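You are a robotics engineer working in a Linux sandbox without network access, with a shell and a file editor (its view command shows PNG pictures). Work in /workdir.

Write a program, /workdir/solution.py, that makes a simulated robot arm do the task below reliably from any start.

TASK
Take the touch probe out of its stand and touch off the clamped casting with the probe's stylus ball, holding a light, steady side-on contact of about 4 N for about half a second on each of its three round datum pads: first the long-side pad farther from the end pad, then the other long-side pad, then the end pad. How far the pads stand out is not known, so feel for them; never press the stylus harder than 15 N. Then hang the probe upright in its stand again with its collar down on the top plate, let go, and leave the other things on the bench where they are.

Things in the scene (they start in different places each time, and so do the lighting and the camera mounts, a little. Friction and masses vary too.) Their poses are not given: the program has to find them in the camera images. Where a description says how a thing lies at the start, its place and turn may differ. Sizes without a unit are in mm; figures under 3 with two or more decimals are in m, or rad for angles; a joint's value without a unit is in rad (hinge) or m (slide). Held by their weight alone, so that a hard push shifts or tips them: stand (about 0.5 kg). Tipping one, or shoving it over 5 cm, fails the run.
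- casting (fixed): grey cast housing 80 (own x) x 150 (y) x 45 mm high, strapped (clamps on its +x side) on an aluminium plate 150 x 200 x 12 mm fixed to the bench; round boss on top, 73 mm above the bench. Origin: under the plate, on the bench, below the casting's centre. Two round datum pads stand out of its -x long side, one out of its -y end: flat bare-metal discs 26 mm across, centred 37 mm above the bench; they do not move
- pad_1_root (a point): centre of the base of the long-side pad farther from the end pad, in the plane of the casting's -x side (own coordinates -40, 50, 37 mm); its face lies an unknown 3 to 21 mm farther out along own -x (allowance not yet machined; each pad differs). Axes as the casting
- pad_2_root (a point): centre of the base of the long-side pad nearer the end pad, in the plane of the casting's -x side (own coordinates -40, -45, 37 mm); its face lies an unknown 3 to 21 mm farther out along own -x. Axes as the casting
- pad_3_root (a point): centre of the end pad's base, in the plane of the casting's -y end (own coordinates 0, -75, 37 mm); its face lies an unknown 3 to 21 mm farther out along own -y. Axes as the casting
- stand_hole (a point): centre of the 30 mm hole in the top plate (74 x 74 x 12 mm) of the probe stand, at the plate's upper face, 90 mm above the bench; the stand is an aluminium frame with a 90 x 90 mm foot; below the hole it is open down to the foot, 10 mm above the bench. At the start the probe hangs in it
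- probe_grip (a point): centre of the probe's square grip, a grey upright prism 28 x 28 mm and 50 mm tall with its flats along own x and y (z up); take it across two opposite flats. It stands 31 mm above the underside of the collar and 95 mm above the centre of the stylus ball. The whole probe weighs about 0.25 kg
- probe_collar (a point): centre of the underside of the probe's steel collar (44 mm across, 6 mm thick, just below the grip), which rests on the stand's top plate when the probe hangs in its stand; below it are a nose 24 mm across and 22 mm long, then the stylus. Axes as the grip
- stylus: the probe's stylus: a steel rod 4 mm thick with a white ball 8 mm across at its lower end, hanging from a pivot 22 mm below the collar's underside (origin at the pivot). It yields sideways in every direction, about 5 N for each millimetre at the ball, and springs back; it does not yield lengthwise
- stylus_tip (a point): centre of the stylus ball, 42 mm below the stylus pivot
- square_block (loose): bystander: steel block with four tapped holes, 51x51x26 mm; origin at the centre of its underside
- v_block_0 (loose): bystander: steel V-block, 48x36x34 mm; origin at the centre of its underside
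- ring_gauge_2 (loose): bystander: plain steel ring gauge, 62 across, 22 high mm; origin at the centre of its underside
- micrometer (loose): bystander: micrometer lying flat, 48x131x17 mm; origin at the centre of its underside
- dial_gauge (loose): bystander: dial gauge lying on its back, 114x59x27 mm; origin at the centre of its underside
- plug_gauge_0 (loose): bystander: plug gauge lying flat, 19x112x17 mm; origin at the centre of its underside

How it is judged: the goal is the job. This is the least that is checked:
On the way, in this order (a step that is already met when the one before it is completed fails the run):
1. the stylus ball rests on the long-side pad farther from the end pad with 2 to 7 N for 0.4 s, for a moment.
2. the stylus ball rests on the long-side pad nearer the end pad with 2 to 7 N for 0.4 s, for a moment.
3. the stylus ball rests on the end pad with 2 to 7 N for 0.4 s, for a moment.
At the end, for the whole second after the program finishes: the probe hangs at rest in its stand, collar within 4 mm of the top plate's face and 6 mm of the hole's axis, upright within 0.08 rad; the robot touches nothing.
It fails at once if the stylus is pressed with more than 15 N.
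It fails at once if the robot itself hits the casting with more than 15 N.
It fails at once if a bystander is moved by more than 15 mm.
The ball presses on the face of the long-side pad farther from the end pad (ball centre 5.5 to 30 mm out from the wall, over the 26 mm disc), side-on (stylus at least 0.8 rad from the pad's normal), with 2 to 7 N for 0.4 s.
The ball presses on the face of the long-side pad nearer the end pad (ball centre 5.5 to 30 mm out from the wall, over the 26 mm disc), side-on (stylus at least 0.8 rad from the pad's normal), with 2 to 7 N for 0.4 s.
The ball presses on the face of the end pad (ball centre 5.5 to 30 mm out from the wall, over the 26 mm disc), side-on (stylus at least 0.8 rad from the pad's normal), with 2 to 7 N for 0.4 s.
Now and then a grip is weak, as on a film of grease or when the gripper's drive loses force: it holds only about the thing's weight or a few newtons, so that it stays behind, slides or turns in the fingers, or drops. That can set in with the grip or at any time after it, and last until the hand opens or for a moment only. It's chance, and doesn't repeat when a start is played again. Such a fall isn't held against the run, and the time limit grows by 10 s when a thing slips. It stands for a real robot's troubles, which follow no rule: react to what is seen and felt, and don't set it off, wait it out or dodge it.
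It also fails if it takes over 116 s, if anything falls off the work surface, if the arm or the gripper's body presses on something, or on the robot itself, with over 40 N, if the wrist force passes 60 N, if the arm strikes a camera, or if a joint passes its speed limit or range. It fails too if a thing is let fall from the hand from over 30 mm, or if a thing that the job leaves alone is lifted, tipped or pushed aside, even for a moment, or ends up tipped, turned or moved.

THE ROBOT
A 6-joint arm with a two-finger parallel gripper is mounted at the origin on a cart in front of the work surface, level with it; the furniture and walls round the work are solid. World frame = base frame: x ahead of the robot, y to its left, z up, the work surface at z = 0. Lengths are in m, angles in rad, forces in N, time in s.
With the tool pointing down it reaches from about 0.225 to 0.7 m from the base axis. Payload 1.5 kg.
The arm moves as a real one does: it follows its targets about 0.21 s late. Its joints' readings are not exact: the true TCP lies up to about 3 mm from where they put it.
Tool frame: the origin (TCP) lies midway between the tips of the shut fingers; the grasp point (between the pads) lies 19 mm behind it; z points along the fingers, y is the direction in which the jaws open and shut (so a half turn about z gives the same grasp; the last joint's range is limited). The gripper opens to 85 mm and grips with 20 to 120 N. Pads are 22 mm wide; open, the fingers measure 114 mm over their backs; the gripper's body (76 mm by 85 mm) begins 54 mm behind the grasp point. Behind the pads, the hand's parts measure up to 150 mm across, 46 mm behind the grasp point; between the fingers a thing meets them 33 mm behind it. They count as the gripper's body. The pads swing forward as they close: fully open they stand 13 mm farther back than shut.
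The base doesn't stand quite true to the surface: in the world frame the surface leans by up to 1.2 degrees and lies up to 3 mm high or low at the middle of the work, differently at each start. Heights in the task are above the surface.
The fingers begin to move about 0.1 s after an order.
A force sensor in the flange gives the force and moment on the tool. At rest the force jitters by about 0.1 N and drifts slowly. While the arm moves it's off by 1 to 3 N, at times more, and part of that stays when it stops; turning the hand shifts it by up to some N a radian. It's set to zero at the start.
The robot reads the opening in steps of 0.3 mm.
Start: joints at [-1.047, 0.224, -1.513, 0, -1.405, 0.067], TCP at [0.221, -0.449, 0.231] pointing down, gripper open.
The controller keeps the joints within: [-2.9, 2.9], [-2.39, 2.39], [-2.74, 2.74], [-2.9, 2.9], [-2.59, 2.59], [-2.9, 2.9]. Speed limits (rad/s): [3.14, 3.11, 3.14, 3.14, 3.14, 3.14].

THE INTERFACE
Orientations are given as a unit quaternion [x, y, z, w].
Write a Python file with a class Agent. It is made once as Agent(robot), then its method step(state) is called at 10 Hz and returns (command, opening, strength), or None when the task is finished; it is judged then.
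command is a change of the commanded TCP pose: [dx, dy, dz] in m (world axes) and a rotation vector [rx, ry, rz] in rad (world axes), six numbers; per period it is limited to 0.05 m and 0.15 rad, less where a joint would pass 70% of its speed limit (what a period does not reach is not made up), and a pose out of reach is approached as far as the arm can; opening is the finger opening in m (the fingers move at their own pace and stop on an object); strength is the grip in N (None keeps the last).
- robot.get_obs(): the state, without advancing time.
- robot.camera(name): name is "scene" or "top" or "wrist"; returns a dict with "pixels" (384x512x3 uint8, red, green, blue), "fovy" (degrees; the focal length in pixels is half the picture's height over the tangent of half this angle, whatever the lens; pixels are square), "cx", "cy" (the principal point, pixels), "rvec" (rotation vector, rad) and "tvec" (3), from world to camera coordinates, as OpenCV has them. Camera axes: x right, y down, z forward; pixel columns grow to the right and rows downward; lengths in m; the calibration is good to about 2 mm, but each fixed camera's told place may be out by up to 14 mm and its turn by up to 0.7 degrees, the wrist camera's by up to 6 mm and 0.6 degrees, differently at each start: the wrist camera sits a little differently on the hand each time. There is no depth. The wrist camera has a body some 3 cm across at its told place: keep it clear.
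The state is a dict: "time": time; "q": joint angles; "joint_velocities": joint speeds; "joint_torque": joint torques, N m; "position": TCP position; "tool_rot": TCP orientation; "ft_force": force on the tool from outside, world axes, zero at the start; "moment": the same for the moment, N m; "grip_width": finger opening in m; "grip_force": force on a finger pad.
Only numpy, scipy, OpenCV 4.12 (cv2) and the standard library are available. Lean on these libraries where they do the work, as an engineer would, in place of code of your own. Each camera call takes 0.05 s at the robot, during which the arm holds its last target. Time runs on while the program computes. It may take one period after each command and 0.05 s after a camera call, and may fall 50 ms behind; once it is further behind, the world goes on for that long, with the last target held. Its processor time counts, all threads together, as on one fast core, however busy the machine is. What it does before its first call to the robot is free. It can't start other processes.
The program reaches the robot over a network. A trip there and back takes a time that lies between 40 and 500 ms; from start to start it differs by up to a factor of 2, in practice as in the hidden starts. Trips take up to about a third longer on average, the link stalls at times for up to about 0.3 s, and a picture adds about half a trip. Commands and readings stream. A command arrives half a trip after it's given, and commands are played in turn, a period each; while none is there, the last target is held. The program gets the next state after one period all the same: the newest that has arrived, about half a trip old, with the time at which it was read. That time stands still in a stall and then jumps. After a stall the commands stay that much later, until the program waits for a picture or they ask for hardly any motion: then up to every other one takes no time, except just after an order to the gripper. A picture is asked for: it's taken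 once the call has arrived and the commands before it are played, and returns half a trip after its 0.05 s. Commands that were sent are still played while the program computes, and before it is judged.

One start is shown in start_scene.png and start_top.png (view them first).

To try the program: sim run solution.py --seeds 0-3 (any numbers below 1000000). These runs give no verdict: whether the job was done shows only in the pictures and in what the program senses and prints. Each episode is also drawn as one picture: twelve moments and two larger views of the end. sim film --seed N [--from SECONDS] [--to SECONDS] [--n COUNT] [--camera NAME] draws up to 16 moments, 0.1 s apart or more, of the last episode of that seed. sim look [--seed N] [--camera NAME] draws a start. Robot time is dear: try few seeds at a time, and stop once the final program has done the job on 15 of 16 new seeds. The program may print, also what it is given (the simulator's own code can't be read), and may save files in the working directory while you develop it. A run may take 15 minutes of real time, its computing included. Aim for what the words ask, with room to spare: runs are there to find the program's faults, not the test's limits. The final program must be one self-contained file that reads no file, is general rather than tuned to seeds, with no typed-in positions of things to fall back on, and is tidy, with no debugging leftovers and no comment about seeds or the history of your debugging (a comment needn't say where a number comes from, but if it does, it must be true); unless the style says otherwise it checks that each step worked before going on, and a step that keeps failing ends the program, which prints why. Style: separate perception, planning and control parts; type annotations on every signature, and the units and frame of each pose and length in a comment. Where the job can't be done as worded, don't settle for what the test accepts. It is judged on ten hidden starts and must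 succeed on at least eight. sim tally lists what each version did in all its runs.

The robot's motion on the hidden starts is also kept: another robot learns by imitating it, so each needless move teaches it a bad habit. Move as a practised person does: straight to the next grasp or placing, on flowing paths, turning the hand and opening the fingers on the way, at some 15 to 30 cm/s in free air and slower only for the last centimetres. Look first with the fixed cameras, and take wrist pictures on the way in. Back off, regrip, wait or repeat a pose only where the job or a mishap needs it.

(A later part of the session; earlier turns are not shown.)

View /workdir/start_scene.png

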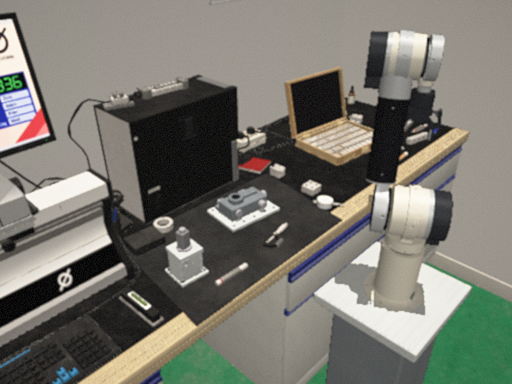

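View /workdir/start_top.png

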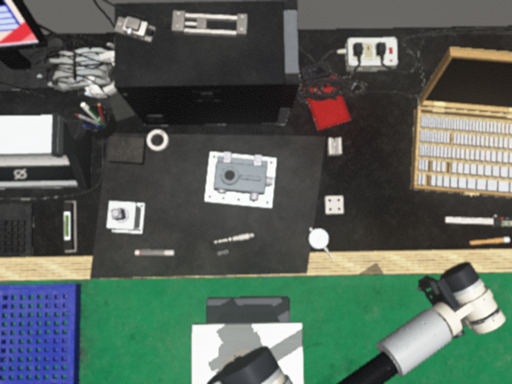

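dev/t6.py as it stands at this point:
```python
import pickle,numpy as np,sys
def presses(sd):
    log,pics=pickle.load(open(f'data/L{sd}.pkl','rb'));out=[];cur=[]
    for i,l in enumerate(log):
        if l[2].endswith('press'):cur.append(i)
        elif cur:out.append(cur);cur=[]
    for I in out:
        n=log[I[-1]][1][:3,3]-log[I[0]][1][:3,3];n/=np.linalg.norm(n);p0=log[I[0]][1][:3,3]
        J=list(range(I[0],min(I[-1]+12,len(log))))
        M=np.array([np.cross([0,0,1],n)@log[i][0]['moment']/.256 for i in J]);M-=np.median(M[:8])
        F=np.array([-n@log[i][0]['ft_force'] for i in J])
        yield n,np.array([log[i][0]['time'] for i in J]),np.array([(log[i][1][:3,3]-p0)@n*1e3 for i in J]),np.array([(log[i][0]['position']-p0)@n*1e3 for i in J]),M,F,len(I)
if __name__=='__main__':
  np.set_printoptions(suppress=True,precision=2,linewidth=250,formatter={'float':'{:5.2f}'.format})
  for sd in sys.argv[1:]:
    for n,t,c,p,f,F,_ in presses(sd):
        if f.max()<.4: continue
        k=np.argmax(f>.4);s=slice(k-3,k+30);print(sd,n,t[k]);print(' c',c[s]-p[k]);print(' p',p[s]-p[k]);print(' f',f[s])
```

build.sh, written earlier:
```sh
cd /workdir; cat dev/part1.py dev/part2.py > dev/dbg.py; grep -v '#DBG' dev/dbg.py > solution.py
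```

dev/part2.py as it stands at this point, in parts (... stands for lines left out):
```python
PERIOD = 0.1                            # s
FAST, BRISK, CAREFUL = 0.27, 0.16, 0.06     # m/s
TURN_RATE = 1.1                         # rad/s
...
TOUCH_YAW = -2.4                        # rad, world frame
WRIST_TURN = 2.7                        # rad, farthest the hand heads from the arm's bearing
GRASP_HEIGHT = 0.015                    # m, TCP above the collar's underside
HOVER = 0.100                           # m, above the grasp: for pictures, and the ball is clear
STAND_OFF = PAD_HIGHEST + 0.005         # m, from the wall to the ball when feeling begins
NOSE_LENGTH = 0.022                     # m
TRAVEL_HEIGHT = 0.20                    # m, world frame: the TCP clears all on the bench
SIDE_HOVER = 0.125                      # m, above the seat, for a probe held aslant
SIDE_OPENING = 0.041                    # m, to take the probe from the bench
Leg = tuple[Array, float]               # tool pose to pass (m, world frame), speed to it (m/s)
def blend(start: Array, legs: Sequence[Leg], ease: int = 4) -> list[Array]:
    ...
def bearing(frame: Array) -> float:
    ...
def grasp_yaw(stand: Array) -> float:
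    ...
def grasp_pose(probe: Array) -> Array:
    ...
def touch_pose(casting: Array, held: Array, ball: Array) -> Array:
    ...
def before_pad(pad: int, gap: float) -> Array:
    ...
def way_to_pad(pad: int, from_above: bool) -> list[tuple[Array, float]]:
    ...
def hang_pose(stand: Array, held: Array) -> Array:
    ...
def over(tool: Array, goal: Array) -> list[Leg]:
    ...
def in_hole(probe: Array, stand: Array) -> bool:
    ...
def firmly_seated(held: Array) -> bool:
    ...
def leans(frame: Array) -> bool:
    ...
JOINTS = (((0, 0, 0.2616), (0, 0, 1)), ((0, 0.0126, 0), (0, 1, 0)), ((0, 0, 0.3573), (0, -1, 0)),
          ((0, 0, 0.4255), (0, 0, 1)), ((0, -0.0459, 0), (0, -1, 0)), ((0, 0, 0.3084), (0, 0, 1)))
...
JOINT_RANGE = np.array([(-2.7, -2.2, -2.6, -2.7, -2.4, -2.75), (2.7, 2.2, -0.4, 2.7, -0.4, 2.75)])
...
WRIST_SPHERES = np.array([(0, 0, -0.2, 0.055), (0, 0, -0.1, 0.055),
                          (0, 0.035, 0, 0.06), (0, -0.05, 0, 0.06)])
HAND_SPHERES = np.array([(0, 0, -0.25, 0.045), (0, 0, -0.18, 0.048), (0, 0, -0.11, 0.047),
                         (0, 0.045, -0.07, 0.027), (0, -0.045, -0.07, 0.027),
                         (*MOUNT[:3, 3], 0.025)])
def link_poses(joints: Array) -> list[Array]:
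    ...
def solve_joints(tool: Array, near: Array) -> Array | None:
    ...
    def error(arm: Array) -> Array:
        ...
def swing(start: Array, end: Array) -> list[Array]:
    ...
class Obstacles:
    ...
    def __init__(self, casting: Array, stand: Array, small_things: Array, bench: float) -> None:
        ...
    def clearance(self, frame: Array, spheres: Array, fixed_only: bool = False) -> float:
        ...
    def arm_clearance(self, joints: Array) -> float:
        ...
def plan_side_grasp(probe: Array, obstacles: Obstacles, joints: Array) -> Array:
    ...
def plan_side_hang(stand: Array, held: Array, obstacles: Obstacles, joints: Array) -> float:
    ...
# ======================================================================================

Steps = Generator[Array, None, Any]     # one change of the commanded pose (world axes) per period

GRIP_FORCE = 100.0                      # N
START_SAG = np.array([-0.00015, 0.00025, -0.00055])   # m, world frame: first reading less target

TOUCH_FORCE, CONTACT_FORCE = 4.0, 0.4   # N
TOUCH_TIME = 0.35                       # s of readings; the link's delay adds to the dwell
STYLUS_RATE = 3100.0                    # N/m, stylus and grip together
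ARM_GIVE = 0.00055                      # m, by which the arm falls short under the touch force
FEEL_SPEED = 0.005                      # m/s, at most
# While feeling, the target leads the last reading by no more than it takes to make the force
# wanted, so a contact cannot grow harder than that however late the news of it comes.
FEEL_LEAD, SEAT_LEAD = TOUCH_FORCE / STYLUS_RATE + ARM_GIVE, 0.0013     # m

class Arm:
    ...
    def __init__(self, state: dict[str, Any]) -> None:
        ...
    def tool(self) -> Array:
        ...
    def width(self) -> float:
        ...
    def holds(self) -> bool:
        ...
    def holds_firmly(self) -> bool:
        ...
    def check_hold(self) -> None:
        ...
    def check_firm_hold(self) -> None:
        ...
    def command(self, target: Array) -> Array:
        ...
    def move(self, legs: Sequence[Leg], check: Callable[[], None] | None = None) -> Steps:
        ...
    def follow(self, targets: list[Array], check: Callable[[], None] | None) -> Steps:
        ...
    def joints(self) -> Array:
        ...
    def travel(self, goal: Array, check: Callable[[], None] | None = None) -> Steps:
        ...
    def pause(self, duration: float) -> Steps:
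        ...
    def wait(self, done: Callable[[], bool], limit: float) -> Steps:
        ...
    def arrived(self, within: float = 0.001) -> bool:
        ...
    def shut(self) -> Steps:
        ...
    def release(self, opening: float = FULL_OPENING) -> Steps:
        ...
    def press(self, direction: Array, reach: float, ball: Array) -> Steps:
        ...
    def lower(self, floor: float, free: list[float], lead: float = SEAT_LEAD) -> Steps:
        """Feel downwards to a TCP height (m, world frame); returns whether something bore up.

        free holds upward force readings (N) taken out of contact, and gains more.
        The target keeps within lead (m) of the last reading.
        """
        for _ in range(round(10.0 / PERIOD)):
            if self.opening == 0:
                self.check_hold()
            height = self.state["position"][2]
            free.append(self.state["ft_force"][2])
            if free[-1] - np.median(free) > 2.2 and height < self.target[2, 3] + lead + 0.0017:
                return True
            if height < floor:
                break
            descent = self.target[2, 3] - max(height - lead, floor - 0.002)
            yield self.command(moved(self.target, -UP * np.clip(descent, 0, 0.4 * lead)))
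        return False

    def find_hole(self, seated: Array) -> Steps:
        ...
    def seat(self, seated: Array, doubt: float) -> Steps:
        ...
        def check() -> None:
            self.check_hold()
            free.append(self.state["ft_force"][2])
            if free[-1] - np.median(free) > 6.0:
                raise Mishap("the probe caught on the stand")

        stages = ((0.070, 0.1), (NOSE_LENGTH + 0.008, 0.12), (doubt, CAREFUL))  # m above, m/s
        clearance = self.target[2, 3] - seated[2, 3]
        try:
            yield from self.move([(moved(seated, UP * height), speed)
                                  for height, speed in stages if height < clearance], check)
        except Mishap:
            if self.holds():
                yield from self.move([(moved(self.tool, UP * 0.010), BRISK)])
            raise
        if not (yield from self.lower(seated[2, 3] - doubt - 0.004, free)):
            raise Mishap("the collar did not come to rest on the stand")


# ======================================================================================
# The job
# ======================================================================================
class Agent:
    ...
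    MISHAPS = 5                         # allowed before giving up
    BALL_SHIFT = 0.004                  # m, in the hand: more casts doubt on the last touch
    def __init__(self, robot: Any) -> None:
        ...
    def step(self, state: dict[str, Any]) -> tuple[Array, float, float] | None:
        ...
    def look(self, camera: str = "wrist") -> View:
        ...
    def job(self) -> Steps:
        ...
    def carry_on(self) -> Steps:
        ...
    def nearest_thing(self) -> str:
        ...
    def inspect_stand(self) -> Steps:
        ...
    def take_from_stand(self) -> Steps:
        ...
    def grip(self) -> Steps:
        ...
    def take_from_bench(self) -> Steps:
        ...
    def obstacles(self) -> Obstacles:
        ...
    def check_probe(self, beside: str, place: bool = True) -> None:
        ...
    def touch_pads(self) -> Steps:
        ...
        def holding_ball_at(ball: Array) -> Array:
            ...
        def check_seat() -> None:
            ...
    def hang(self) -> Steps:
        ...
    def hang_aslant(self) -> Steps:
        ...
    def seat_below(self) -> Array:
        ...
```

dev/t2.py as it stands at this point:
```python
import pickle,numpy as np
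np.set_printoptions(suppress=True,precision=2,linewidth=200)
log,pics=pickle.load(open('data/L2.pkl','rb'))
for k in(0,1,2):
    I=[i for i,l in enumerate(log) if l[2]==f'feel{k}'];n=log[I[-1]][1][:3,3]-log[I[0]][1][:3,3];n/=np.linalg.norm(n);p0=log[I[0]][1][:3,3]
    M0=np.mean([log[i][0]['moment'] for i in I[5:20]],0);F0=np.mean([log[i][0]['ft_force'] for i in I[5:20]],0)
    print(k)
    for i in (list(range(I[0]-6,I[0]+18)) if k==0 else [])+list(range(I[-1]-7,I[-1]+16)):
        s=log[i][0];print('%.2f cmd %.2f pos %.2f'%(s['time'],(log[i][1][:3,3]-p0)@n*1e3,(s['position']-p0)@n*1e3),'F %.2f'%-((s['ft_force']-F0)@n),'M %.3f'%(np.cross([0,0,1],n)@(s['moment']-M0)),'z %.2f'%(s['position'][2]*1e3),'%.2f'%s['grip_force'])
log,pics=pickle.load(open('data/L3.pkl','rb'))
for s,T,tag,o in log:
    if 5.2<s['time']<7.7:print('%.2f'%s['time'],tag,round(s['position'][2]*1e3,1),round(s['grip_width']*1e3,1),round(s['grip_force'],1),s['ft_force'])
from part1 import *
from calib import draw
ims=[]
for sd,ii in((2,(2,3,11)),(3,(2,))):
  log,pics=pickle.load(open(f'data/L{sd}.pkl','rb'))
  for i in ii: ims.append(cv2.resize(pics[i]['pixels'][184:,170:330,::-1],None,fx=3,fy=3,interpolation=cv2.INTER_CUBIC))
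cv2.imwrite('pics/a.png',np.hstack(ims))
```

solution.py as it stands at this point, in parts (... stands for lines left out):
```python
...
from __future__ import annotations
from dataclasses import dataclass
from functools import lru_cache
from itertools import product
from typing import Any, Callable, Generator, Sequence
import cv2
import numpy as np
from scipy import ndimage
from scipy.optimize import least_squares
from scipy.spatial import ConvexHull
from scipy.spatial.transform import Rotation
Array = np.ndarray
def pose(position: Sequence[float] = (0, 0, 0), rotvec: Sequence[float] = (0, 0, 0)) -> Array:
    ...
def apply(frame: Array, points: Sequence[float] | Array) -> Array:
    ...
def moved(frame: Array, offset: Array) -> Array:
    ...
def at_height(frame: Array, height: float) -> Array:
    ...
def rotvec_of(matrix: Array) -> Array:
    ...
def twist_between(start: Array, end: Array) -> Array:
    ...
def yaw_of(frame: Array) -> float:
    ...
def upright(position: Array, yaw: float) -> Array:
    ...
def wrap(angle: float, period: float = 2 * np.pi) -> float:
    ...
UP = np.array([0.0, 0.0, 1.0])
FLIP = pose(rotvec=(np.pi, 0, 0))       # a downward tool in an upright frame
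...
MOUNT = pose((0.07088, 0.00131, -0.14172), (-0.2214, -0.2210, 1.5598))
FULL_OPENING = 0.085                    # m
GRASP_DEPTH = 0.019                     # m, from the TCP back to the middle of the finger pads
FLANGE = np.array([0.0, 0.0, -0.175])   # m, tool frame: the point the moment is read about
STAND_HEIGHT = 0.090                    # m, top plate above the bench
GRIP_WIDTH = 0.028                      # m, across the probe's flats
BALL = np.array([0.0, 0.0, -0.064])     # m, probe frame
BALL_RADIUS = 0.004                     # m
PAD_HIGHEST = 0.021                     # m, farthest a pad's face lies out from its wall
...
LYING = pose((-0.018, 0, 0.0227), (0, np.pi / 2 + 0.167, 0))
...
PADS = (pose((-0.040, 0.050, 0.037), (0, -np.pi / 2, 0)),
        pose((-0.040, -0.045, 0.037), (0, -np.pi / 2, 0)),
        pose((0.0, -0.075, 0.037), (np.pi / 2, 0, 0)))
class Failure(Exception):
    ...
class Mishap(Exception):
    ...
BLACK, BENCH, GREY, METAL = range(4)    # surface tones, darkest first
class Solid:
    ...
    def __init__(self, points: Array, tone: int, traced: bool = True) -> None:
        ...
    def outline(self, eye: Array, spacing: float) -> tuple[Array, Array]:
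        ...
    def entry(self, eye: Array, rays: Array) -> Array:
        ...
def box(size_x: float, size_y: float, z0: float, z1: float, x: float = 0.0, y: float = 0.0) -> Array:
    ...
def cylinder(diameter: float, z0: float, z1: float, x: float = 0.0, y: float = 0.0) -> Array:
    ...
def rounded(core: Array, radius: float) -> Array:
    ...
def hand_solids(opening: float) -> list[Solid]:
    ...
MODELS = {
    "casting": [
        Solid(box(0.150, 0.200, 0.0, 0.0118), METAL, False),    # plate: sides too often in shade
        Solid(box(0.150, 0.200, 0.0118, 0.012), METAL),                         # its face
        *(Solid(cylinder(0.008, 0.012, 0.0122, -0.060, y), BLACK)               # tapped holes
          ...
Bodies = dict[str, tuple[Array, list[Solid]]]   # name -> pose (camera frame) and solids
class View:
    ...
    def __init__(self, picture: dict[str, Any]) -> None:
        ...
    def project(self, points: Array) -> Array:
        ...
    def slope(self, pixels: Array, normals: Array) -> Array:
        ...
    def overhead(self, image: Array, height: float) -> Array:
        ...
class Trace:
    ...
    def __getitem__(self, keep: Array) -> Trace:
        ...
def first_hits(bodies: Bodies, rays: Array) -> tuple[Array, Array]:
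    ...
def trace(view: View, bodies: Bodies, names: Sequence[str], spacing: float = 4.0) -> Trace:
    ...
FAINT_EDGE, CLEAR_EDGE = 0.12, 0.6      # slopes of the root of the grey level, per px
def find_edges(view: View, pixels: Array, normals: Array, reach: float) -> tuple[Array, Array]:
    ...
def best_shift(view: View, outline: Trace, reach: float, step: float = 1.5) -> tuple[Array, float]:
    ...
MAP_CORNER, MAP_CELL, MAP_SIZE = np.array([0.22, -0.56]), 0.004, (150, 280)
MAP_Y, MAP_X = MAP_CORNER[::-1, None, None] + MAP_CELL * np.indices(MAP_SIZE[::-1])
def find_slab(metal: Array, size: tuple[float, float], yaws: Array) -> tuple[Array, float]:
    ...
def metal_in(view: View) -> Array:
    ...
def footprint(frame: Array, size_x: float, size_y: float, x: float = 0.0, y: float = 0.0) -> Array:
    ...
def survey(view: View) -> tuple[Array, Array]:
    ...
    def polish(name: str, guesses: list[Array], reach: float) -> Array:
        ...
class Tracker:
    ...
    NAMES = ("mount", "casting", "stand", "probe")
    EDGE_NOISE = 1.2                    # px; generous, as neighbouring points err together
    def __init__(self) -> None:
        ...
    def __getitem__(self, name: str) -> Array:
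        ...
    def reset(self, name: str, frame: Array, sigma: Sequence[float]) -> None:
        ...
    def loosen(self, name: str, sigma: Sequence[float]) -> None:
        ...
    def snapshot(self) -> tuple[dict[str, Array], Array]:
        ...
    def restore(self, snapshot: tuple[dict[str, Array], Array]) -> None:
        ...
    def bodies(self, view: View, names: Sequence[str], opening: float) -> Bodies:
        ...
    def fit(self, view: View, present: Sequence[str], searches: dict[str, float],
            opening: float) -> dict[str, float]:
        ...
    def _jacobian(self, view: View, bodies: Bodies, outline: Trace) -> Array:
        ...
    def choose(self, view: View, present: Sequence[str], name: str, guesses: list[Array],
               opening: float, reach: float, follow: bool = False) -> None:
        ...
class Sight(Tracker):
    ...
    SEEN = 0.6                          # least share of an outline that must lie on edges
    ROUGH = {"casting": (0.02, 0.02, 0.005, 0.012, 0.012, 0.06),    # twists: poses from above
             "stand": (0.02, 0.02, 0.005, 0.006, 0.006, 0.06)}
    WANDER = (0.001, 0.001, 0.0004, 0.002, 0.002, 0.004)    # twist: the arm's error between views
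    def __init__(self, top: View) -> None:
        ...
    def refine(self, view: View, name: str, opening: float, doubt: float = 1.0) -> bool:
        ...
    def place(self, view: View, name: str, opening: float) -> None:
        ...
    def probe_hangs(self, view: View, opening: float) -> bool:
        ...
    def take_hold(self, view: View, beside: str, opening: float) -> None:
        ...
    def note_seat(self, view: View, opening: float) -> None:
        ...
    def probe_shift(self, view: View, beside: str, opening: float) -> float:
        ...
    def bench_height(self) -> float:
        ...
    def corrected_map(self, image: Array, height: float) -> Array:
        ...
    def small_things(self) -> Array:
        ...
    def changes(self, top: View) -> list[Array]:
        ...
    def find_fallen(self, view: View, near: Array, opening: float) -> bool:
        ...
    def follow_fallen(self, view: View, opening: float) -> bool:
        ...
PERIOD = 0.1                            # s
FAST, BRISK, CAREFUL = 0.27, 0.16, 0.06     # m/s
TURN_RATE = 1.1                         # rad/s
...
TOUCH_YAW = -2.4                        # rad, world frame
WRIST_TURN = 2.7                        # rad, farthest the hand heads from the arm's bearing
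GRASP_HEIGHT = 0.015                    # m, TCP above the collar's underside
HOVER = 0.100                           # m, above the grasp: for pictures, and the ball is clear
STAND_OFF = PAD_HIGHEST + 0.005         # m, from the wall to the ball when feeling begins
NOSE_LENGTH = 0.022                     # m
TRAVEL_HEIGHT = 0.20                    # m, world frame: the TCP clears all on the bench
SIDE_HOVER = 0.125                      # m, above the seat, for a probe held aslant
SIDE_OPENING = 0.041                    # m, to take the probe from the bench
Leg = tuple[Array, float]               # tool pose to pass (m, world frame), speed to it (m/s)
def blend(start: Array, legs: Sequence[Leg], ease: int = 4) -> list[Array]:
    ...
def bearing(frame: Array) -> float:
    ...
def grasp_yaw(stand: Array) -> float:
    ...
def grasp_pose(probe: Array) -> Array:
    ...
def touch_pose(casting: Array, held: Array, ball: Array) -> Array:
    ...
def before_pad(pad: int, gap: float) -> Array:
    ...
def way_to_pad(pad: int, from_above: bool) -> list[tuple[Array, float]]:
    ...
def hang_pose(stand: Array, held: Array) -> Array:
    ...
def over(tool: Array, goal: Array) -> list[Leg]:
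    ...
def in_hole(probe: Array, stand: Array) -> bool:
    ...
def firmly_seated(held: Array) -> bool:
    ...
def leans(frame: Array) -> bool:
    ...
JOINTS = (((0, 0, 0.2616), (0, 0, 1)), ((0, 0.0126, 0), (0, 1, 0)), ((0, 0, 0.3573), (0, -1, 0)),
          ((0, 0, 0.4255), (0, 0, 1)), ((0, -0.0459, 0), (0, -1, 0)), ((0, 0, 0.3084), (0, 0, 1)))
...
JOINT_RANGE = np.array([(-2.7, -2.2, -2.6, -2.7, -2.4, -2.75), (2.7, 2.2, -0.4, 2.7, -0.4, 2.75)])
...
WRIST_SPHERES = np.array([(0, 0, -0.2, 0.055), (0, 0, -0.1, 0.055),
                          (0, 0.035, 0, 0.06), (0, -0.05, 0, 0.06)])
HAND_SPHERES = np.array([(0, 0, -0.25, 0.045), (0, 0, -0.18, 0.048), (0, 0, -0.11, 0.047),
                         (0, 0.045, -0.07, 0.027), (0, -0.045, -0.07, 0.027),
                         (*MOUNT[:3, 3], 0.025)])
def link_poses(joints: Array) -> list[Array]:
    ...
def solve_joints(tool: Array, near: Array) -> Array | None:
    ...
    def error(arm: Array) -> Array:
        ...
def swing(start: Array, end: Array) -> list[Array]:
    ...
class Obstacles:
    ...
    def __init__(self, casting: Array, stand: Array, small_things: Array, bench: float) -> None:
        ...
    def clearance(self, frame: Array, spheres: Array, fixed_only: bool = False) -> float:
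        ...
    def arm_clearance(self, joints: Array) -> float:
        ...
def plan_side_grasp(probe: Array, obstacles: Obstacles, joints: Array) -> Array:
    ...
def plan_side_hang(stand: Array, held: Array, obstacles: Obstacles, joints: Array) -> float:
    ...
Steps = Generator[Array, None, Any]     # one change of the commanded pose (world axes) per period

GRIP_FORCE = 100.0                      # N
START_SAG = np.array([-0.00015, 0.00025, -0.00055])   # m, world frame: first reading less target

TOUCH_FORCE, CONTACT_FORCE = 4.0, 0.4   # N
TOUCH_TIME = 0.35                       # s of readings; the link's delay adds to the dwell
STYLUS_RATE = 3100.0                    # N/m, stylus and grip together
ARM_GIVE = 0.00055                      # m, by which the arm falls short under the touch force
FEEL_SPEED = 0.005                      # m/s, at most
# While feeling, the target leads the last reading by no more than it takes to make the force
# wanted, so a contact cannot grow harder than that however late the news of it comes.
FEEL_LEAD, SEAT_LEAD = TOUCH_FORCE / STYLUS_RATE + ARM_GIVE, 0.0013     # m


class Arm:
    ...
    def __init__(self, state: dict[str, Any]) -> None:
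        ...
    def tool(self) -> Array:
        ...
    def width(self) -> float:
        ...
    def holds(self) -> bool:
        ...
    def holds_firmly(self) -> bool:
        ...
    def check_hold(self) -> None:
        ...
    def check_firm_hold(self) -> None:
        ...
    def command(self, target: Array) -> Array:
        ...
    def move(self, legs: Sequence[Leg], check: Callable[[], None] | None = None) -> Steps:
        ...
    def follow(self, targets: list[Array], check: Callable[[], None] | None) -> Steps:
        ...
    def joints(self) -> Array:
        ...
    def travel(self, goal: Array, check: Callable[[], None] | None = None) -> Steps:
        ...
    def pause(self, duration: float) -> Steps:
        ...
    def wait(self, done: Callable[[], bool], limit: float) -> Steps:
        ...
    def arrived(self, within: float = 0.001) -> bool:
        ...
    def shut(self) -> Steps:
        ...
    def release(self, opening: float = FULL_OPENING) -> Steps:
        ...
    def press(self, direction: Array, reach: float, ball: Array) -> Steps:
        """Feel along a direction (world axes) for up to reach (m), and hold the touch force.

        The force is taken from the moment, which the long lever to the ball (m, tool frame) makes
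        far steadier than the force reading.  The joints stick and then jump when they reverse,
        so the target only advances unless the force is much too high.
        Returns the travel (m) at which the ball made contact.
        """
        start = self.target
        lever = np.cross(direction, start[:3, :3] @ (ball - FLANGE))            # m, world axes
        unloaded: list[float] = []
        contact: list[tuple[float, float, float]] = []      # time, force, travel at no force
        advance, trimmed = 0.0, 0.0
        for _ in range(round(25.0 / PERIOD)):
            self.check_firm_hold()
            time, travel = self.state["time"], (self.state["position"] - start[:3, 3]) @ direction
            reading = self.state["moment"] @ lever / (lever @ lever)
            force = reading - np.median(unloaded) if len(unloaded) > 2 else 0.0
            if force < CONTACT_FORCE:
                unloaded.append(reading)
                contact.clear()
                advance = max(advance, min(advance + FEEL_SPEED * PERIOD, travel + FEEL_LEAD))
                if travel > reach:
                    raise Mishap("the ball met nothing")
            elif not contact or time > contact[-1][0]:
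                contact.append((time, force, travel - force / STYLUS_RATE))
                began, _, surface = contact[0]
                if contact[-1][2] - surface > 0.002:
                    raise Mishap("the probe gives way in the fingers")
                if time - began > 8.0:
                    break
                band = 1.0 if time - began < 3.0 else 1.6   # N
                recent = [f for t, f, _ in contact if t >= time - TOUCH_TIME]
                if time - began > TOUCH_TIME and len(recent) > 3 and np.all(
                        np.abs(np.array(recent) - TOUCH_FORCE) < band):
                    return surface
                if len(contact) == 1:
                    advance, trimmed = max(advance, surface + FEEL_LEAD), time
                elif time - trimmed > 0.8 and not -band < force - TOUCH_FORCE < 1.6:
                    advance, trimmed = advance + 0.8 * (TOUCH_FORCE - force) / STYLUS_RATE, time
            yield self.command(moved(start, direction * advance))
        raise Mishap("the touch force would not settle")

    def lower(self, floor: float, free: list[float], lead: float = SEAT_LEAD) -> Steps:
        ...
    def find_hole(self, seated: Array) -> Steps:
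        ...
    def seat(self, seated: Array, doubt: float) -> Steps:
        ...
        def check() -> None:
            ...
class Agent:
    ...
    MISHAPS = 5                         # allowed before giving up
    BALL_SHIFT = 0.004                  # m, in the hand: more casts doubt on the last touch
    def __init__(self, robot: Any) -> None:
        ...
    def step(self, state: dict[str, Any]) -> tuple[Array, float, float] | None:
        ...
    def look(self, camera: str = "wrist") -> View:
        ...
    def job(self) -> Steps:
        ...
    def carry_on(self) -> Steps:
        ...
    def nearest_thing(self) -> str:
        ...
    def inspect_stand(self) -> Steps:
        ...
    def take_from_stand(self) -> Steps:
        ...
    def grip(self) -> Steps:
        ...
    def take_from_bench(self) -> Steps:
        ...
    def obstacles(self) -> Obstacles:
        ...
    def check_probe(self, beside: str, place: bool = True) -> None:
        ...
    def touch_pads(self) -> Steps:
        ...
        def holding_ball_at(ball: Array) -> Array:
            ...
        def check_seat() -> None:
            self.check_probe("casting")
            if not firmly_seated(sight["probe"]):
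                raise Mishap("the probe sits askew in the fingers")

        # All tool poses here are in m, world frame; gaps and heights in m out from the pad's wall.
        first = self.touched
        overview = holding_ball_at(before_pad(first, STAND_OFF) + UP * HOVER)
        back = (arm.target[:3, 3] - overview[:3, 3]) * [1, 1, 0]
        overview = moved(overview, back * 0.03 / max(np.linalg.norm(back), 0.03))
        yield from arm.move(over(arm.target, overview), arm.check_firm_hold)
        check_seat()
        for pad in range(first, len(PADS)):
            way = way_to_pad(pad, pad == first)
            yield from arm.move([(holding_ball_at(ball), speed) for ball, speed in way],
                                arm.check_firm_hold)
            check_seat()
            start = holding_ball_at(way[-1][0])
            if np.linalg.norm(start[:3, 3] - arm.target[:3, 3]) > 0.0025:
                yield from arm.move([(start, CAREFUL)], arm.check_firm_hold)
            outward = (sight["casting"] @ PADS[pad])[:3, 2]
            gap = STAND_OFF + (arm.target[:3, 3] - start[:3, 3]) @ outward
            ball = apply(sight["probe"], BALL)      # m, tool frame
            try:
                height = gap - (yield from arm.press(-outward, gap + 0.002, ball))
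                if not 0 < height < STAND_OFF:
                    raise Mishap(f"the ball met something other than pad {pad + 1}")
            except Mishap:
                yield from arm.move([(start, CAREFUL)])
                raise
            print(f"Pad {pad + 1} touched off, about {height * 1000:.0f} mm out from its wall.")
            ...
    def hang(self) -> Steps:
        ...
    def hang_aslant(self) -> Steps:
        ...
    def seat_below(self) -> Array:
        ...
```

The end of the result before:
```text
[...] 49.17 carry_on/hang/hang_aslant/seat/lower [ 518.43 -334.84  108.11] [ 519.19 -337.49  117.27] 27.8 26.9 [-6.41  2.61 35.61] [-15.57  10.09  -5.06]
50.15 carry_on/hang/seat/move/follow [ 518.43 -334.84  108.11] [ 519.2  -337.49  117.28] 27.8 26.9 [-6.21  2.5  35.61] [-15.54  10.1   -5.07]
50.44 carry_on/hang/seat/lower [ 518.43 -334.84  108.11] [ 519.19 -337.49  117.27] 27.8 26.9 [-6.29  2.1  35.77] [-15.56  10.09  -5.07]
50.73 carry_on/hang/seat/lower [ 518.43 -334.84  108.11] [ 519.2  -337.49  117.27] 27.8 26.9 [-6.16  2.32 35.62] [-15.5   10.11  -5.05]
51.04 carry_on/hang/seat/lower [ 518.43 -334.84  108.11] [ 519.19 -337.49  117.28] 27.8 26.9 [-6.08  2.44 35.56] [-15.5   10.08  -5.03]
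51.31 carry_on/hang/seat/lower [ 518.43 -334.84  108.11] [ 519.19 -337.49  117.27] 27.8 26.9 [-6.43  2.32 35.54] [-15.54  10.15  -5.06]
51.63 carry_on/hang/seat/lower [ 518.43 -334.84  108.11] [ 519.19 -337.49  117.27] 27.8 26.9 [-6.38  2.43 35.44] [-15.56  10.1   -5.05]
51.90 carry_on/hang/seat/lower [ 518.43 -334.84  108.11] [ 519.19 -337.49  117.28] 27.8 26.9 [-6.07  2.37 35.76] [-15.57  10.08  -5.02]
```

```bash
cd /workdir && python3 - <<'E'
def sub(path, pairs):
    s=open(path).read()
    for a,b in pairs:
        assert s.count(a)==1,(s.count(a),a)
        s=s.replace(a,b)
    open(path,'w').write(s)
sub('dev/part2.py',[
('''            if free[-1] - np.median(free) > 2.2 and height < self.target[2, 3] + lead + 0.0017:
                return True
''','''            load = free[-1] - np.median(free)
            if load > REST_FORCE and height < self.target[2, 3] + lead + 0.0017:
                return True
            if load > SNAG_FORCE:
                raise Mishap("the hand is stopped short on its way down")
'''),
('''            if free[-1] - np.median(free) > 6.0:
''','''            if free[-1] - np.median(free) > SNAG_FORCE:
'''),
('''                                  for height, speed in stages if height < clearance], check)
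        except Mishap:
            if self.holds():
                yield from self.move([(moved(self.tool, UP * 0.010), BRISK)])
            raise
        if not (yield from self.lower(seated[2, 3] - doubt - 0.004, free)):
            raise Mishap("the collar did not come to rest on the stand")
''','''                                  for height, speed in stages if height < clearance], check)
            rests = yield from self.lower(seated[2, 3] - doubt - 0.004, free)
        except Mishap:
            self.check_hold()
            # With its nose well down the hole, the probe settles by itself when it is let go.
            rests = self.tool[2, 3] - seated[2, 3] < NOSE_LENGTH / 2
            yield from self.move([(moved(self.tool, UP * (0.001 if rests else 0.010)), BRISK)])
            if not rests:
                raise
        if not rests:
            raise Mishap("the collar did not come to rest on the stand")
'''),
('''TOUCH_TIME = 0.35 ''','''REST_FORCE, SNAG_FORCE = 2.2, 6.0       # N, upward on the hand: set down, and caught on something
TOUCH_TIME = 0.35 '''),
])
s=open('dev/part2.py').read()
a='TOUCH_FORCE, CONTACT_FORCE = 4.0, 0.4   # N\nREST_FORCE, SNAG_FORCE = 2.2, 6.0       # N, upward on the hand: set down, and caught on something\n'
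assert a in s
s=s.replace(a,'REST_FORCE, SNAG_FORCE = 2.2, 6.0       # N, upward on the hand: set down, and caught on something\nTOUCH_FORCE, CONTACT_FORCE = 4.0, 0.4   # N, sideways on the ball: to hold, and to notice\n')
open('dev/part2.py','w').write(s)
E
sh dev/build.sh
cat > dev/t15.py <<'E'
import sys,pickle,numpy as np
from t6 import presses
for sd in sys.argv[1:]:
    log,_=pickle.load(open(f'data/L{sd}.pkl','rb'));o=[]
    for n,t,c,p,f,F,k in presses(sd):
        ok=(f>2)&(f<7)
        if ok.any(): o.append('hold %.2f N max %.2f, 2-7N for %.1f s, >3N %.1f s'%(f[k-1],f.max(),t[ok][-1]-t[ok][0],np.ptp(t[f>3]) if (f>3).any() else 0))
    seat=[(s['ft_force'][2]) for s,T,tag,_ in log if 'hang' in tag]
    print(sd,' | '.join(o),'| hang Fz max %.1f'%max(seat))
E
python3 dev/t15.py 19 20 21 22 23 25
```

```text
19 hold 3.55 N max 3.88, 2-7N for 1.0 s, >3N 0.8 s | hold 3.61 N max 3.90, 2-7N for 1.0 s, >3N 0.8 s | hold 3.60 N max 3.98, 2-7N for 1.1 s, >3N 0.9 s | hang Fz max 7.2
20 hold 3.52 N max 3.81, 2-7N for 1.0 s, >3N 0.8 s | hold 3.31 N max 3.72, 2-7N for 1.0 s, >3N 0.8 s | hold 4.27 N max 5.10, 2-7N for 1.0 s, >3N 0.9 s | hang Fz max 11.2
21 hold 3.90 N max 4.24, 2-7N for 0.9 s, >3N 0.8 s | hold 3.67 N max 3.97, 2-7N for 1.0 s, >3N 0.8 s | hold 4.06 N max 4.82, 2-7N for 1.0 s, >3N 0.9 s | hang Fz max 9.5
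22 hold 3.59 N max 3.87, 2-7N for 1.1 s, >3N 0.8 s | hold 3.45 N max 3.76, 2-7N for 1.0 s, >3N 0.8 s | hold 3.96 N max 4.62, 2-7N for 1.0 s, >3N 0.9 s | hang Fz max 8.9
23 hold 3.43 N max 3.70, 2-7N for 1.0 s, >3N 0.8 s | hold 3.63 N max 3.88, 2-7N for 1.0 s, >3N 0.8 s | hold 3.50 N max 3.99, 2-7N for 1.1 s, >3N 0.9 s | hang Fz max 3.5
25 hold 3.40 N max 3.68, 2-7N for 1.0 s, >3N 0.8 s | hold 3.60 N max 3.93, 2-7N for 0.7 s, >3N 0.7 s | hold 3.66 N max 4.16, 2-7N for 1.1 s, >3N 0.9 s | hang Fz max 7.9
```

```bash
cd /workdir && python3 - <<'E'
def sub(path, pairs):
    s=open(path).read()
    for a,b in pairs:
        assert s.count(a)==1,(s.count(a),a)
        s=s.replace(a,b)
    open(path,'w').write(s)
sub('dev/part2.py',[
('ARM_GIVE = 0.00055 ','ARM_GIVE = 0.0006  '),
('        Returns the travel (m) at which the ball made contact.','        Returns the travel (m) at which the ball made contact, and the mean force (N) held.'),
('                    return surface\n','                    return surface, float(np.mean(recent))\n'),
('''                height = gap - (yield from arm.press(-outward, gap + 0.002, ball))
''','''                travel, force = yield from arm.press(-outward, gap + 0.002, ball)
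                height = gap - travel
'''),
('''touched off, about {height * 1000:.0f} mm out from its wall.")''','''touched with {force:.1f} N, {height * 1000:.0f} mm out from its wall.")'''),
])
E
sh dev/build.sh; awk 'length>102{print FNR": "$0}' solution.py; sed -n '/^# Control/,$p' solution.py
```

```text
1332:             print(f"Pad {pad + 1} touched with {force:.1f} N, {height * 1000:.0f} mm out from its wall.")
# Control: streaming paths and feeling for contact over a link with delay
# ======================================================================================

Steps = Generator[Array, None, Any]     # one change of the commanded pose (world axes) per period

GRIP_FORCE = 100.0                      # N
START_SAG = np.array([-0.00015, 0.00025, -0.00055])   # m, world frame: first reading less target

REST_FORCE, SNAG_FORCE = 2.2, 6.0       # N, upward on the hand: set down, and caught on something
TOUCH_FORCE, CONTACT_FORCE = 4.0, 0.4   # N, sideways on the ball: to hold, and to notice
TOUCH_TIME = 0.35                       # s of readings; the link's delay adds to the dwell
STYLUS_RATE = 3100.0                    # N/m, stylus and grip together
ARM_GIVE = 0.0006                       # m, by which the arm falls short under the touch force
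FEEL_SPEED = 0.005                      # m/s, at most
# While feeling, the target leads the last reading by no more than it takes to make the force
# wanted, so a contact cannot grow harder than that however late the news of it comes.
FEEL_LEAD, SEAT_LEAD = TOUCH_FORCE / STYLUS_RATE + ARM_GIVE, 0.0013     # m


class Arm:
    """The commanded pose and the hand; every motion is a generator of commands."""

    def __init__(self, state: dict[str, Any]) -> None:
        self.state = state
        self.target = moved(self.tool, -START_SAG)      # m, world frame
        self.opening = FULL_OPENING                     # m

    @property
    def tool(self) -> Array:
        """Latest reading of the tool pose (m, world frame)."""
        return pose(self.state["position"], Rotation.from_quat(self.state["tool_rot"]).as_rotvec())

    @property
    def width(self) -> float:
        """Latest reading of the opening (m)."""
        return self.state["grip_width"]

    def holds(self) -> bool:
        """Whether the jaws are stopped by something as wide as the probe's grip."""
        return self.opening == 0 and GRIP_WIDTH - 0.004 < self.width < GRIP_WIDTH + 0.005

    def holds_firmly(self) -> bool:
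        """Whether they also press on it with about the force ordered."""
        return self.holds() and self.state["grip_force"] > 0.85 * GRIP_FORCE

    def check_hold(self) -> None:
        if not self.holds():
            raise Mishap("the probe has left the fingers")

    def check_firm_hold(self) -> None:
        self.check_hold()
        if not self.holds_firmly():
            raise Mishap("the grip has gone weak")

    def command(self, target: Array) -> Array:
        """The command that changes the target to a new pose (m, world frame)."""
        change = np.r_[target[:3, 3] - self.target[:3, 3],
                       rotvec_of(target[:3, :3] @ self.target[:3, :3].T)]
        self.target = target
        return change

    def move(self, legs: Sequence[Leg], check: Callable[[], None] | None = None) -> Steps:
        """Follow the legs; check is called every period and may break the move off."""
        yield from self.follow(blend(self.target, legs), check)

    def follow(self, targets: list[Array], check: Callable[[], None] | None) -> Steps:
        """Command one tool pose (m, world frame) per period."""
        for target in targets:
            if check:
                check()
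            yield self.command(target)

    def joints(self) -> Array:
        """Joint angles (rad) of the commanded pose."""
        found = solve_joints(self.target, self.state["q"])
        return self.state["q"] if found is None else found

    def travel(self, goal: Array, check: Callable[[], None] | None = None) -> Steps:
        """Go to a high tool pose (m, world frame); by the joints, if the hand has far to turn."""
        turn = np.linalg.norm(twist_between(self.target, goal)[3:])
        if not (leans(self.target) or leans(goal) or turn > 2.0):
            yield from self.move(over(self.target, goal), check)
            return
        if self.target[2, 3] < TRAVEL_HEIGHT - 0.02:
            yield from self.move([(at_height(self.target, TRAVEL_HEIGHT), BRISK)], check)
        start = self.joints()
        end = solve_joints(goal, start)
        if end is None:
            raise Failure("a pose that the job needs is out of the arm's reach")
        yield from self.follow(swing(start, end), check)

    def pause(self, duration: float) -> Steps:
        """Hold the target for a duration (s)."""
        for _ in range(round(duration / PERIOD)):
            yield np.zeros(6)

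    def wait(self, done: Callable[[], bool], limit: float) -> Steps:
        """Hold still until done, or for limit (s); returns whether it is done."""
        for _ in range(round(limit / PERIOD)):
            if done():
                return True
            yield np.zeros(6)
        return done()

    def arrived(self, within: float = 0.001) -> bool:
        """Whether the TCP is read to be within a distance (m) of its target."""
        return bool(np.linalg.norm(self.state["position"] - self.target[:3, 3]) < within)

    def shut(self) -> Steps:
        """Order the jaws shut, and give them the time they need."""
        self.opening = 0.0
        yield from self.pause(0.4)

    def release(self, opening: float = FULL_OPENING) -> Steps:
        """Open the jaws to an opening (m), waiting until they are clear of the grip."""
        self.opening = opening
        if not (yield from self.wait(lambda: self.width > GRIP_WIDTH + 0.008, 2.5)):
            raise Failure("the gripper does not open")

    def press(self, direction: Array, reach: float, ball: Array) -> Steps:
        """Feel along a direction (world axes) for up to reach (m), and hold the touch force.

        The force is taken from the moment, which the long lever to the ball (m, tool frame) makes
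        far steadier than the force reading.  The joints stick and then jump when they reverse,
        so the target only advances unless the force is much too high.
        Returns the travel (m) at which the ball made contact, and the mean force (N) held.
        """
        start = self.target
        lever = np.cross(direction, start[:3, :3] @ (ball - FLANGE))            # m, world axes
        unloaded: list[float] = []
        contact: list[tuple[float, float, float]] = []      # time, force, travel at no force
        advance, trimmed = 0.0, 0.0
        for _ in range(round(25.0 / PERIOD)):
            self.check_firm_hold()
            time, travel = self.state["time"], (self.state["position"] - start[:3, 3]) @ direction
            reading = self.state["moment"] @ lever / (lever @ lever)
            force = reading - np.median(unloaded) if len(unloaded) > 2 else 0.0
            if force < CONTACT_FORCE:
                unloaded.append(reading)
                contact.clear()
                advance = max(advance, min(advance + FEEL_SPEED * PERIOD, travel + FEEL_LEAD))
                if travel > reach:
                    raise Mishap("the ball met nothing")
            elif not contact or time > contact[-1][0]:
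                contact.append((time, force, travel - force / STYLUS_RATE))
                began, _, surface = contact[0]
                if contact[-1][2] - surface > 0.002:
                    raise Mishap("the probe gives way in the fingers")
                if time - began > 8.0:
                    break
                band = 1.0 if time - began < 3.0 else 1.6   # N
                recent = [f for t, f, _ in contact if t >= time - TOUCH_TIME]
                if time - began > TOUCH_TIME and len(recent) > 3 and np.all(
                        np.abs(np.array(recent) - TOUCH_FORCE) < band):
                    return surface, float(np.mean(recent))
                if len(contact) == 1:
                    advance, trimmed = max(advance, surface + FEEL_LEAD), time
                elif time - trimmed > 0.8 and not -band < force - TOUCH_FORCE < 1.6:
                    advance, trimmed = advance + 0.8 * (TOUCH_FORCE - force) / STYLUS_RATE, time
            yield self.command(moved(start, direction * advance))
        raise Mishap("the touch force would not settle")

    def lower(self, floor: float, free: list[float], lead: float = SEAT_LEAD) -> Steps:
        """Feel downwards to a TCP height (m, world frame); returns whether something bore up.

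        free holds upward force readings (N) taken out of contact, and gains more.
        The target keeps within lead (m) of the last reading.
        """
        for _ in range(round(10.0 / PERIOD)):
            if self.opening == 0:
                self.check_hold()
            height = self.state["position"][2]
            free.append(self.state["ft_force"][2])
            load = free[-1] - np.median(free)
            if load > REST_FORCE and height < self.target[2, 3] + lead + 0.0017:
                return True
            if load > SNAG_FORCE:
                raise Mishap("the hand is stopped short on its way down")
            if height < floor:
                break
            descent = self.target[2, 3] - max(height - lead, floor - 0.002)
            yield self.command(moved(self.target, -UP * np.clip(descent, 0, 0.4 * lead)))
        return False

    def find_hole(self, seated: Array) -> Steps:
        """Feel the nose into the hole, about a seat (m, world frame); returns the seat found."""
        around = [0.0035 * np.array([np.cos(a), np.sin(a), 0]) for a in np.arange(5) * 0.4 * np.pi]
        for offset in [np.zeros(3), *around]:       # m, world frame
            yield from self.move([(moved(seated, offset + UP * (NOSE_LENGTH + 0.003)), 0.03)])
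            yield from self.wait(self.arrived, 1.0)
            if not (yield from self.lower(seated[2, 3] + NOSE_LENGTH - 0.004, [])):
                return moved(seated, offset)
            yield from self.move([(moved(self.target, UP * 0.003), CAREFUL)])
        yield from self.move([(moved(seated, UP * HOVER), CAREFUL)])
        raise Mishap("the probe's nose does not go into the hole")

    def seat(self, seated: Array, doubt: float) -> Steps:
        """Lower the probe until it rests, at a tool pose (m, world frame) give or take doubt (m)."""
        free: list[float] = []

        def check() -> None:
            self.check_hold()
            free.append(self.state["ft_force"][2])
            if free[-1] - np.median(free) > SNAG_FORCE:
                raise Mishap("the probe caught on the stand")

        stages = ((0.070, 0.1), (NOSE_LENGTH + 0.008, 0.12), (doubt, CAREFUL))  # m above, m/s
        clearance = self.target[2, 3] - seated[2, 3]
        try:
            yield from self.move([(moved(seated, UP * height), speed)
                                  for height, speed in stages if height < clearance], check)
            rests = yield from self.lower(seated[2, 3] - doubt - 0.004, free)
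        except Mishap:
            self.check_hold()
            # With its nose well down the hole, the probe settles by itself when it is let go.
            rests = self.tool[2, 3] - seated[2, 3] < NOSE_LENGTH / 2
            yield from self.move([(moved(self.tool, UP * (0.001 if rests else 0.010)), BRISK)])
            if not rests:
                raise
        if not rests:
            raise Mishap("the collar did not come to rest on the stand")


# ======================================================================================
# The job
# ======================================================================================

class Agent:
    """Takes the probe, touches the pads in turn and hangs it up, mending mishaps on the way."""

    MISHAPS = 5                         # allowed before giving up
    BALL_SHIFT = 0.004                  # m, in the hand: more casts doubt on the last touch

    def __init__(self, robot: Any) -> None:
        self.robot = robot
        self.arm: Arm | None = None
        self.sight: Sight | None = None
        self.touched = 0                # pads touched off
        self.confirmed = 0              # of those, how many a later picture has borne out
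        self.home = np.eye(4)           # m, world frame: the tool pose at the first picture
        self.script = self.job()

    def step(self, state: dict[str, Any]) -> tuple[Array, float, float] | None:
        """Change of the tool pose (m, rad; world axes), opening (m) and grip (N); None when over."""
        self.arm = self.arm or Arm(state)
        self.arm.state = state
        try:
            command = next(self.script, None)
        except Failure as failure:
            print(f"Giving up: {failure}.")
            return None
        return None if command is None else (command, self.arm.opening, GRIP_FORCE)

    def look(self, camera: str = "wrist") -> View:
        """Take a picture, and bring the arm's readings up to date."""
        view = View(self.robot.camera(camera))
        self.arm.state = self.robot.get_obs()
        return view

    def job(self) -> Steps:
        """The whole job, taken up again after each mishap."""
        arm = self.arm
        self.home = arm.target
        sight = self.sight = Sight(self.look("top"))
        trouble = None
        for _ in range(self.MISHAPS + 1):
            try:
                if sight.held:
                    self.check_probe(self.nearest_thing(), place=False)
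                yield from self.carry_on()
                print("Done: three pads touched off, and the probe hangs in its stand.")
                return
            except Mishap as mishap:
                trouble = str(mishap)
                print(f"{arm.state['time']:.1f} s: {trouble}.")
                sight.held = sight.held and arm.holds()
        raise Failure(f"too many mishaps, the last being that {trouble}")

    def carry_on(self) -> Steps:
        """Do what is left of the job, from wherever the probe now is."""
        arm, sight = self.arm, self.sight
        while True:
            if not sight.held:
                if not (yield from self.inspect_stand()):
                    yield from self.take_from_bench()
                elif self.touched < len(PADS):
                    yield from self.take_from_stand()
                else:
                    return
            if self.touched < len(PADS) and arm.holds_firmly() and firmly_seated(sight["probe"]):
                yield from self.touch_pads()
            yield from self.hang()

    def nearest_thing(self) -> str:
        """The casting or the stand, whichever is nearer the hand."""
        return min(("casting", "stand"), key=lambda name: np.linalg.norm(
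            self.sight[name][:2, 3] - self.arm.target[:2, 3]))

    def inspect_stand(self) -> Steps:
        """Go above the stand with the hand open; returns whether the probe hangs in it."""
        arm, stand = self.arm, self.sight["stand"]
        arm.opening = FULL_OPENING
        near = np.linalg.norm(arm.target[:2, 3] - stand[:2, 3]) < 0.02
        above = apply(stand, UP * (GRASP_HEIGHT + HOVER))           # m, world frame
        if near and not leans(arm.target):
            goal = at_height(arm.target, above[2])
        else:
            goal = upright(above, grasp_yaw(stand)) @ FLIP
        yield from arm.travel(goal)
        yield from arm.pause(0.1)       # lets the arm slow down, for a sharp picture
        view = self.look()
        return self.sight.probe_hangs(view, arm.width)

    def take_from_stand(self) -> Steps:
        """Come down on the hanging probe and grip it."""
        arm, grasp = self.arm, grasp_pose(self.sight["probe"])      # m, world frame
        arm.opening = GRIP_WIDTH + 0.030
        yield from arm.move([(moved(grasp, UP * 0.045), BRISK), (grasp, 0.1)])
        yield from arm.pause(0.2)       # the arm's lag
        view = yield from self.grip()
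        self.sight.note_seat(view, arm.width)

    def grip(self) -> Steps:
        """Shut the jaws on the probe, afresh if they bite weakly; returns a picture of the hold."""
        arm = self.arm
        for _ in range(3):
            yield from arm.shut()
            view = self.look()
            if (yield from arm.wait(arm.holds_firmly, 0.4)):
                self.sight.take_hold(view, self.nearest_thing(), arm.width)
                return view
            if not arm.holds():
                break
            print(f"{arm.state['time']:.1f} s: the jaws bite weakly.")
            yield from arm.release(GRIP_WIDTH + 0.020)
        raise Mishap("the jaws got no firm hold of the probe")

    def take_from_bench(self) -> Steps:
        """Find the fallen probe and lift it by its grip."""
        arm, sight = self.arm, self.sight
        arm.opening = FULL_OPENING
        yield from arm.travel(self.home)    # as in the first top picture, so only the probe differs
        yield from arm.wait(arm.arrived, 1.5)
        for place in sight.changes(self.look("top")):
            yield from arm.travel(upright(place + UP * 0.18, grasp_yaw(pose(place))) @ FLIP)
            yield from arm.wait(lambda: arm.arrived(0.02), 1.0)
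            view = self.look()
            if sight.find_fallen(view, place, arm.width):
                break
        else:
            raise Mishap("the fallen probe cannot be found")
        hold = plan_side_grasp(sight["probe"], self.obstacles(), arm.joints())  # m, probe frame
        near = moved(sight["probe"] @ hold @ pose(UP * -0.035), UP * 0.015)     # m, world frame
        yield from arm.travel(moved(sight["probe"] @ hold, UP * 0.15))
        arm.opening = SIDE_OPENING
        yield from arm.move([(near, BRISK)])
        yield from arm.wait(lambda: arm.arrived(0.01), 1.0)
        view = self.look()
        if not sight.follow_fallen(view, arm.width):
            raise Mishap("the fallen probe is not where it seemed to be")
        grasp = sight["probe"] @ hold   # m, world frame
        yield from arm.move([(moved(grasp, UP * 0.020), CAREFUL)])
        yield from arm.wait(lambda: arm.arrived(0.004), 1.0)
        if (yield from arm.lower(grasp[2, 3] + 0.002, [], lead=0.0035)):    # a finger met something
            yield from arm.move([(moved(arm.tool, UP * 0.003), CAREFUL)])
        yield from self.grip()
        yield from arm.move([(at_height(arm.target, TRAVEL_HEIGHT), BRISK)], arm.check_hold)
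        self.check_probe(self.nearest_thing(), place=False)

    def obstacles(self) -> Obstacles:
        sight = self.sight
        return Obstacles(sight["casting"], sight["stand"], sight.small_things(), sight.bench_height())

    def check_probe(self, beside: str, place: bool = True) -> None:
        """Take a wrist picture: where the probe sits in the hand, and the thing beside it."""
        view = self.look()
        self.arm.check_hold()
        shift = self.sight.probe_shift(view, beside, self.arm.width)
        if place:
            self.sight.place(view, beside, self.arm.width)
        if shift == np.inf and self.arm.state["grip_force"] < 0.5:
            self.sight.held = False
            raise Mishap("the probe has left the fingers")
        if shift > self.BALL_SHIFT and self.confirmed < self.touched:
            self.touched = self.confirmed
            raise Mishap("the probe has moved in the fingers, so the last touch is in doubt")
        self.confirmed = self.touched
        # Held aslant, the probe is seen against the room, where its outline need not show.
        if shift == np.inf and not leans(self.sight["probe"]):
            raise Mishap("the probe cannot be made out in the hand")

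    def touch_pads(self) -> Steps:
        """Carry the probe to the casting and touch off the pads that remain."""
        arm, sight = self.arm, self.sight

        def holding_ball_at(ball: Array) -> Array:
            """Tool pose (m, world frame) for a ball position (m, casting frame)."""
            return touch_pose(sight["casting"], sight["probe"], ball)

        def check_seat() -> None:
            self.check_probe("casting")
            if not firmly_seated(sight["probe"]):
                raise Mishap("the probe sits askew in the fingers")

        # All tool poses here are in m, world frame; gaps and heights in m out from the pad's wall.
        first = self.touched
        overview = holding_ball_at(before_pad(first, STAND_OFF) + UP * HOVER)
        back = (arm.target[:3, 3] - overview[:3, 3]) * [1, 1, 0]
        overview = moved(overview, back * 0.03 / max(np.linalg.norm(back), 0.03))
        yield from arm.move(over(arm.target, overview), arm.check_firm_hold)
        check_seat()
        for pad in range(first, len(PADS)):
            way = way_to_pad(pad, pad == first)
            yield from arm.move([(holding_ball_at(ball), speed) for ball, speed in way],
                                arm.check_firm_hold)
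            check_seat()
            start = holding_ball_at(way[-1][0])
            if np.linalg.norm(start[:3, 3] - arm.target[:3, 3]) > 0.0025:
                yield from arm.move([(start, CAREFUL)], arm.check_firm_hold)
            outward = (sight["casting"] @ PADS[pad])[:3, 2]
            gap = STAND_OFF + (arm.target[:3, 3] - start[:3, 3]) @ outward
            ball = apply(sight["probe"], BALL)      # m, tool frame
            try:
                travel, force = yield from arm.press(-outward, gap + 0.002, ball)
                height = gap - travel
                if not 0 < height < STAND_OFF:
                    raise Mishap(f"the ball met something other than pad {pad + 1}")
            except Mishap:
                yield from arm.move([(start, CAREFUL)])
                raise
            print(f"Pad {pad + 1} touched with {force:.1f} N, {height * 1000:.0f} mm out from its wall.")
            self.touched = pad + 1

    def hang(self) -> Steps:
        """Carry the probe to the stand, seat it and let go."""
        arm, sight = self.arm, self.sight
        if in_hole(arm.target @ sight["probe"], sight["stand"]):
            yield from arm.seat(self.seat_below(), 0.004)
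        elif leans(sight["probe"]):
            yield from self.hang_aslant()
        else:
            hover = moved(hang_pose(sight["stand"], sight["probe"]), UP * HOVER)    # m, world frame
            legs = over(arm.target, hover)
            if self.confirmed < self.touched:
                away = moved(arm.target, (sight["casting"] @ PADS[self.touched - 1])[:3, 2] * 0.010)
                legs = [(away, CAREFUL)] + over(away, hover)
            yield from arm.move(legs, arm.check_hold)
            yield from arm.pause(0.1)   # lets the arm slow down, for a sharp picture
            self.check_probe("stand")
            yield from arm.seat(hang_pose(sight["stand"], sight["probe"]), 0.001)
        yield from arm.release()
        sight.held = False

    def hang_aslant(self) -> Steps:
        """Seat a probe that is held from the side, where the camera has a poor view of the hole."""
        arm, sight = self.arm, self.sight
        yaw = plan_side_hang(sight["stand"], sight["probe"], self.obstacles(), arm.joints())
        seated = upright(sight["stand"][:3, 3], yaw) @ np.linalg.inv(sight["probe"])  # m, world frame
        yield from arm.travel(moved(seated, UP * SIDE_HOVER), arm.check_hold)
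        yield from arm.move([(moved(seated, UP * 0.085), 0.1)], arm.check_hold)
        self.check_probe("stand", place=False)
        low = moved(self.seat_below(), UP * (NOSE_LENGTH + 0.012))      # m, world frame
        yield from arm.move([(low, CAREFUL)], arm.check_hold)
        yield from arm.wait(lambda: arm.arrived(0.005), 1.0)
        view = self.look()
        sight.refine(view, "stand", arm.width, doubt=2.5)
        seated = yield from arm.find_hole(self.seat_below())
        yield from arm.seat(seated, 0.004)

    def seat_below(self) -> Array:
        """Tool pose (m, world frame), turned as it is now, that brings the collar to its seat."""
        collar = (self.arm.target @ self.sight["probe"])[:3, 3]
        return moved(self.arm.target, self.sight["stand"][:3, 3] - collar)
```

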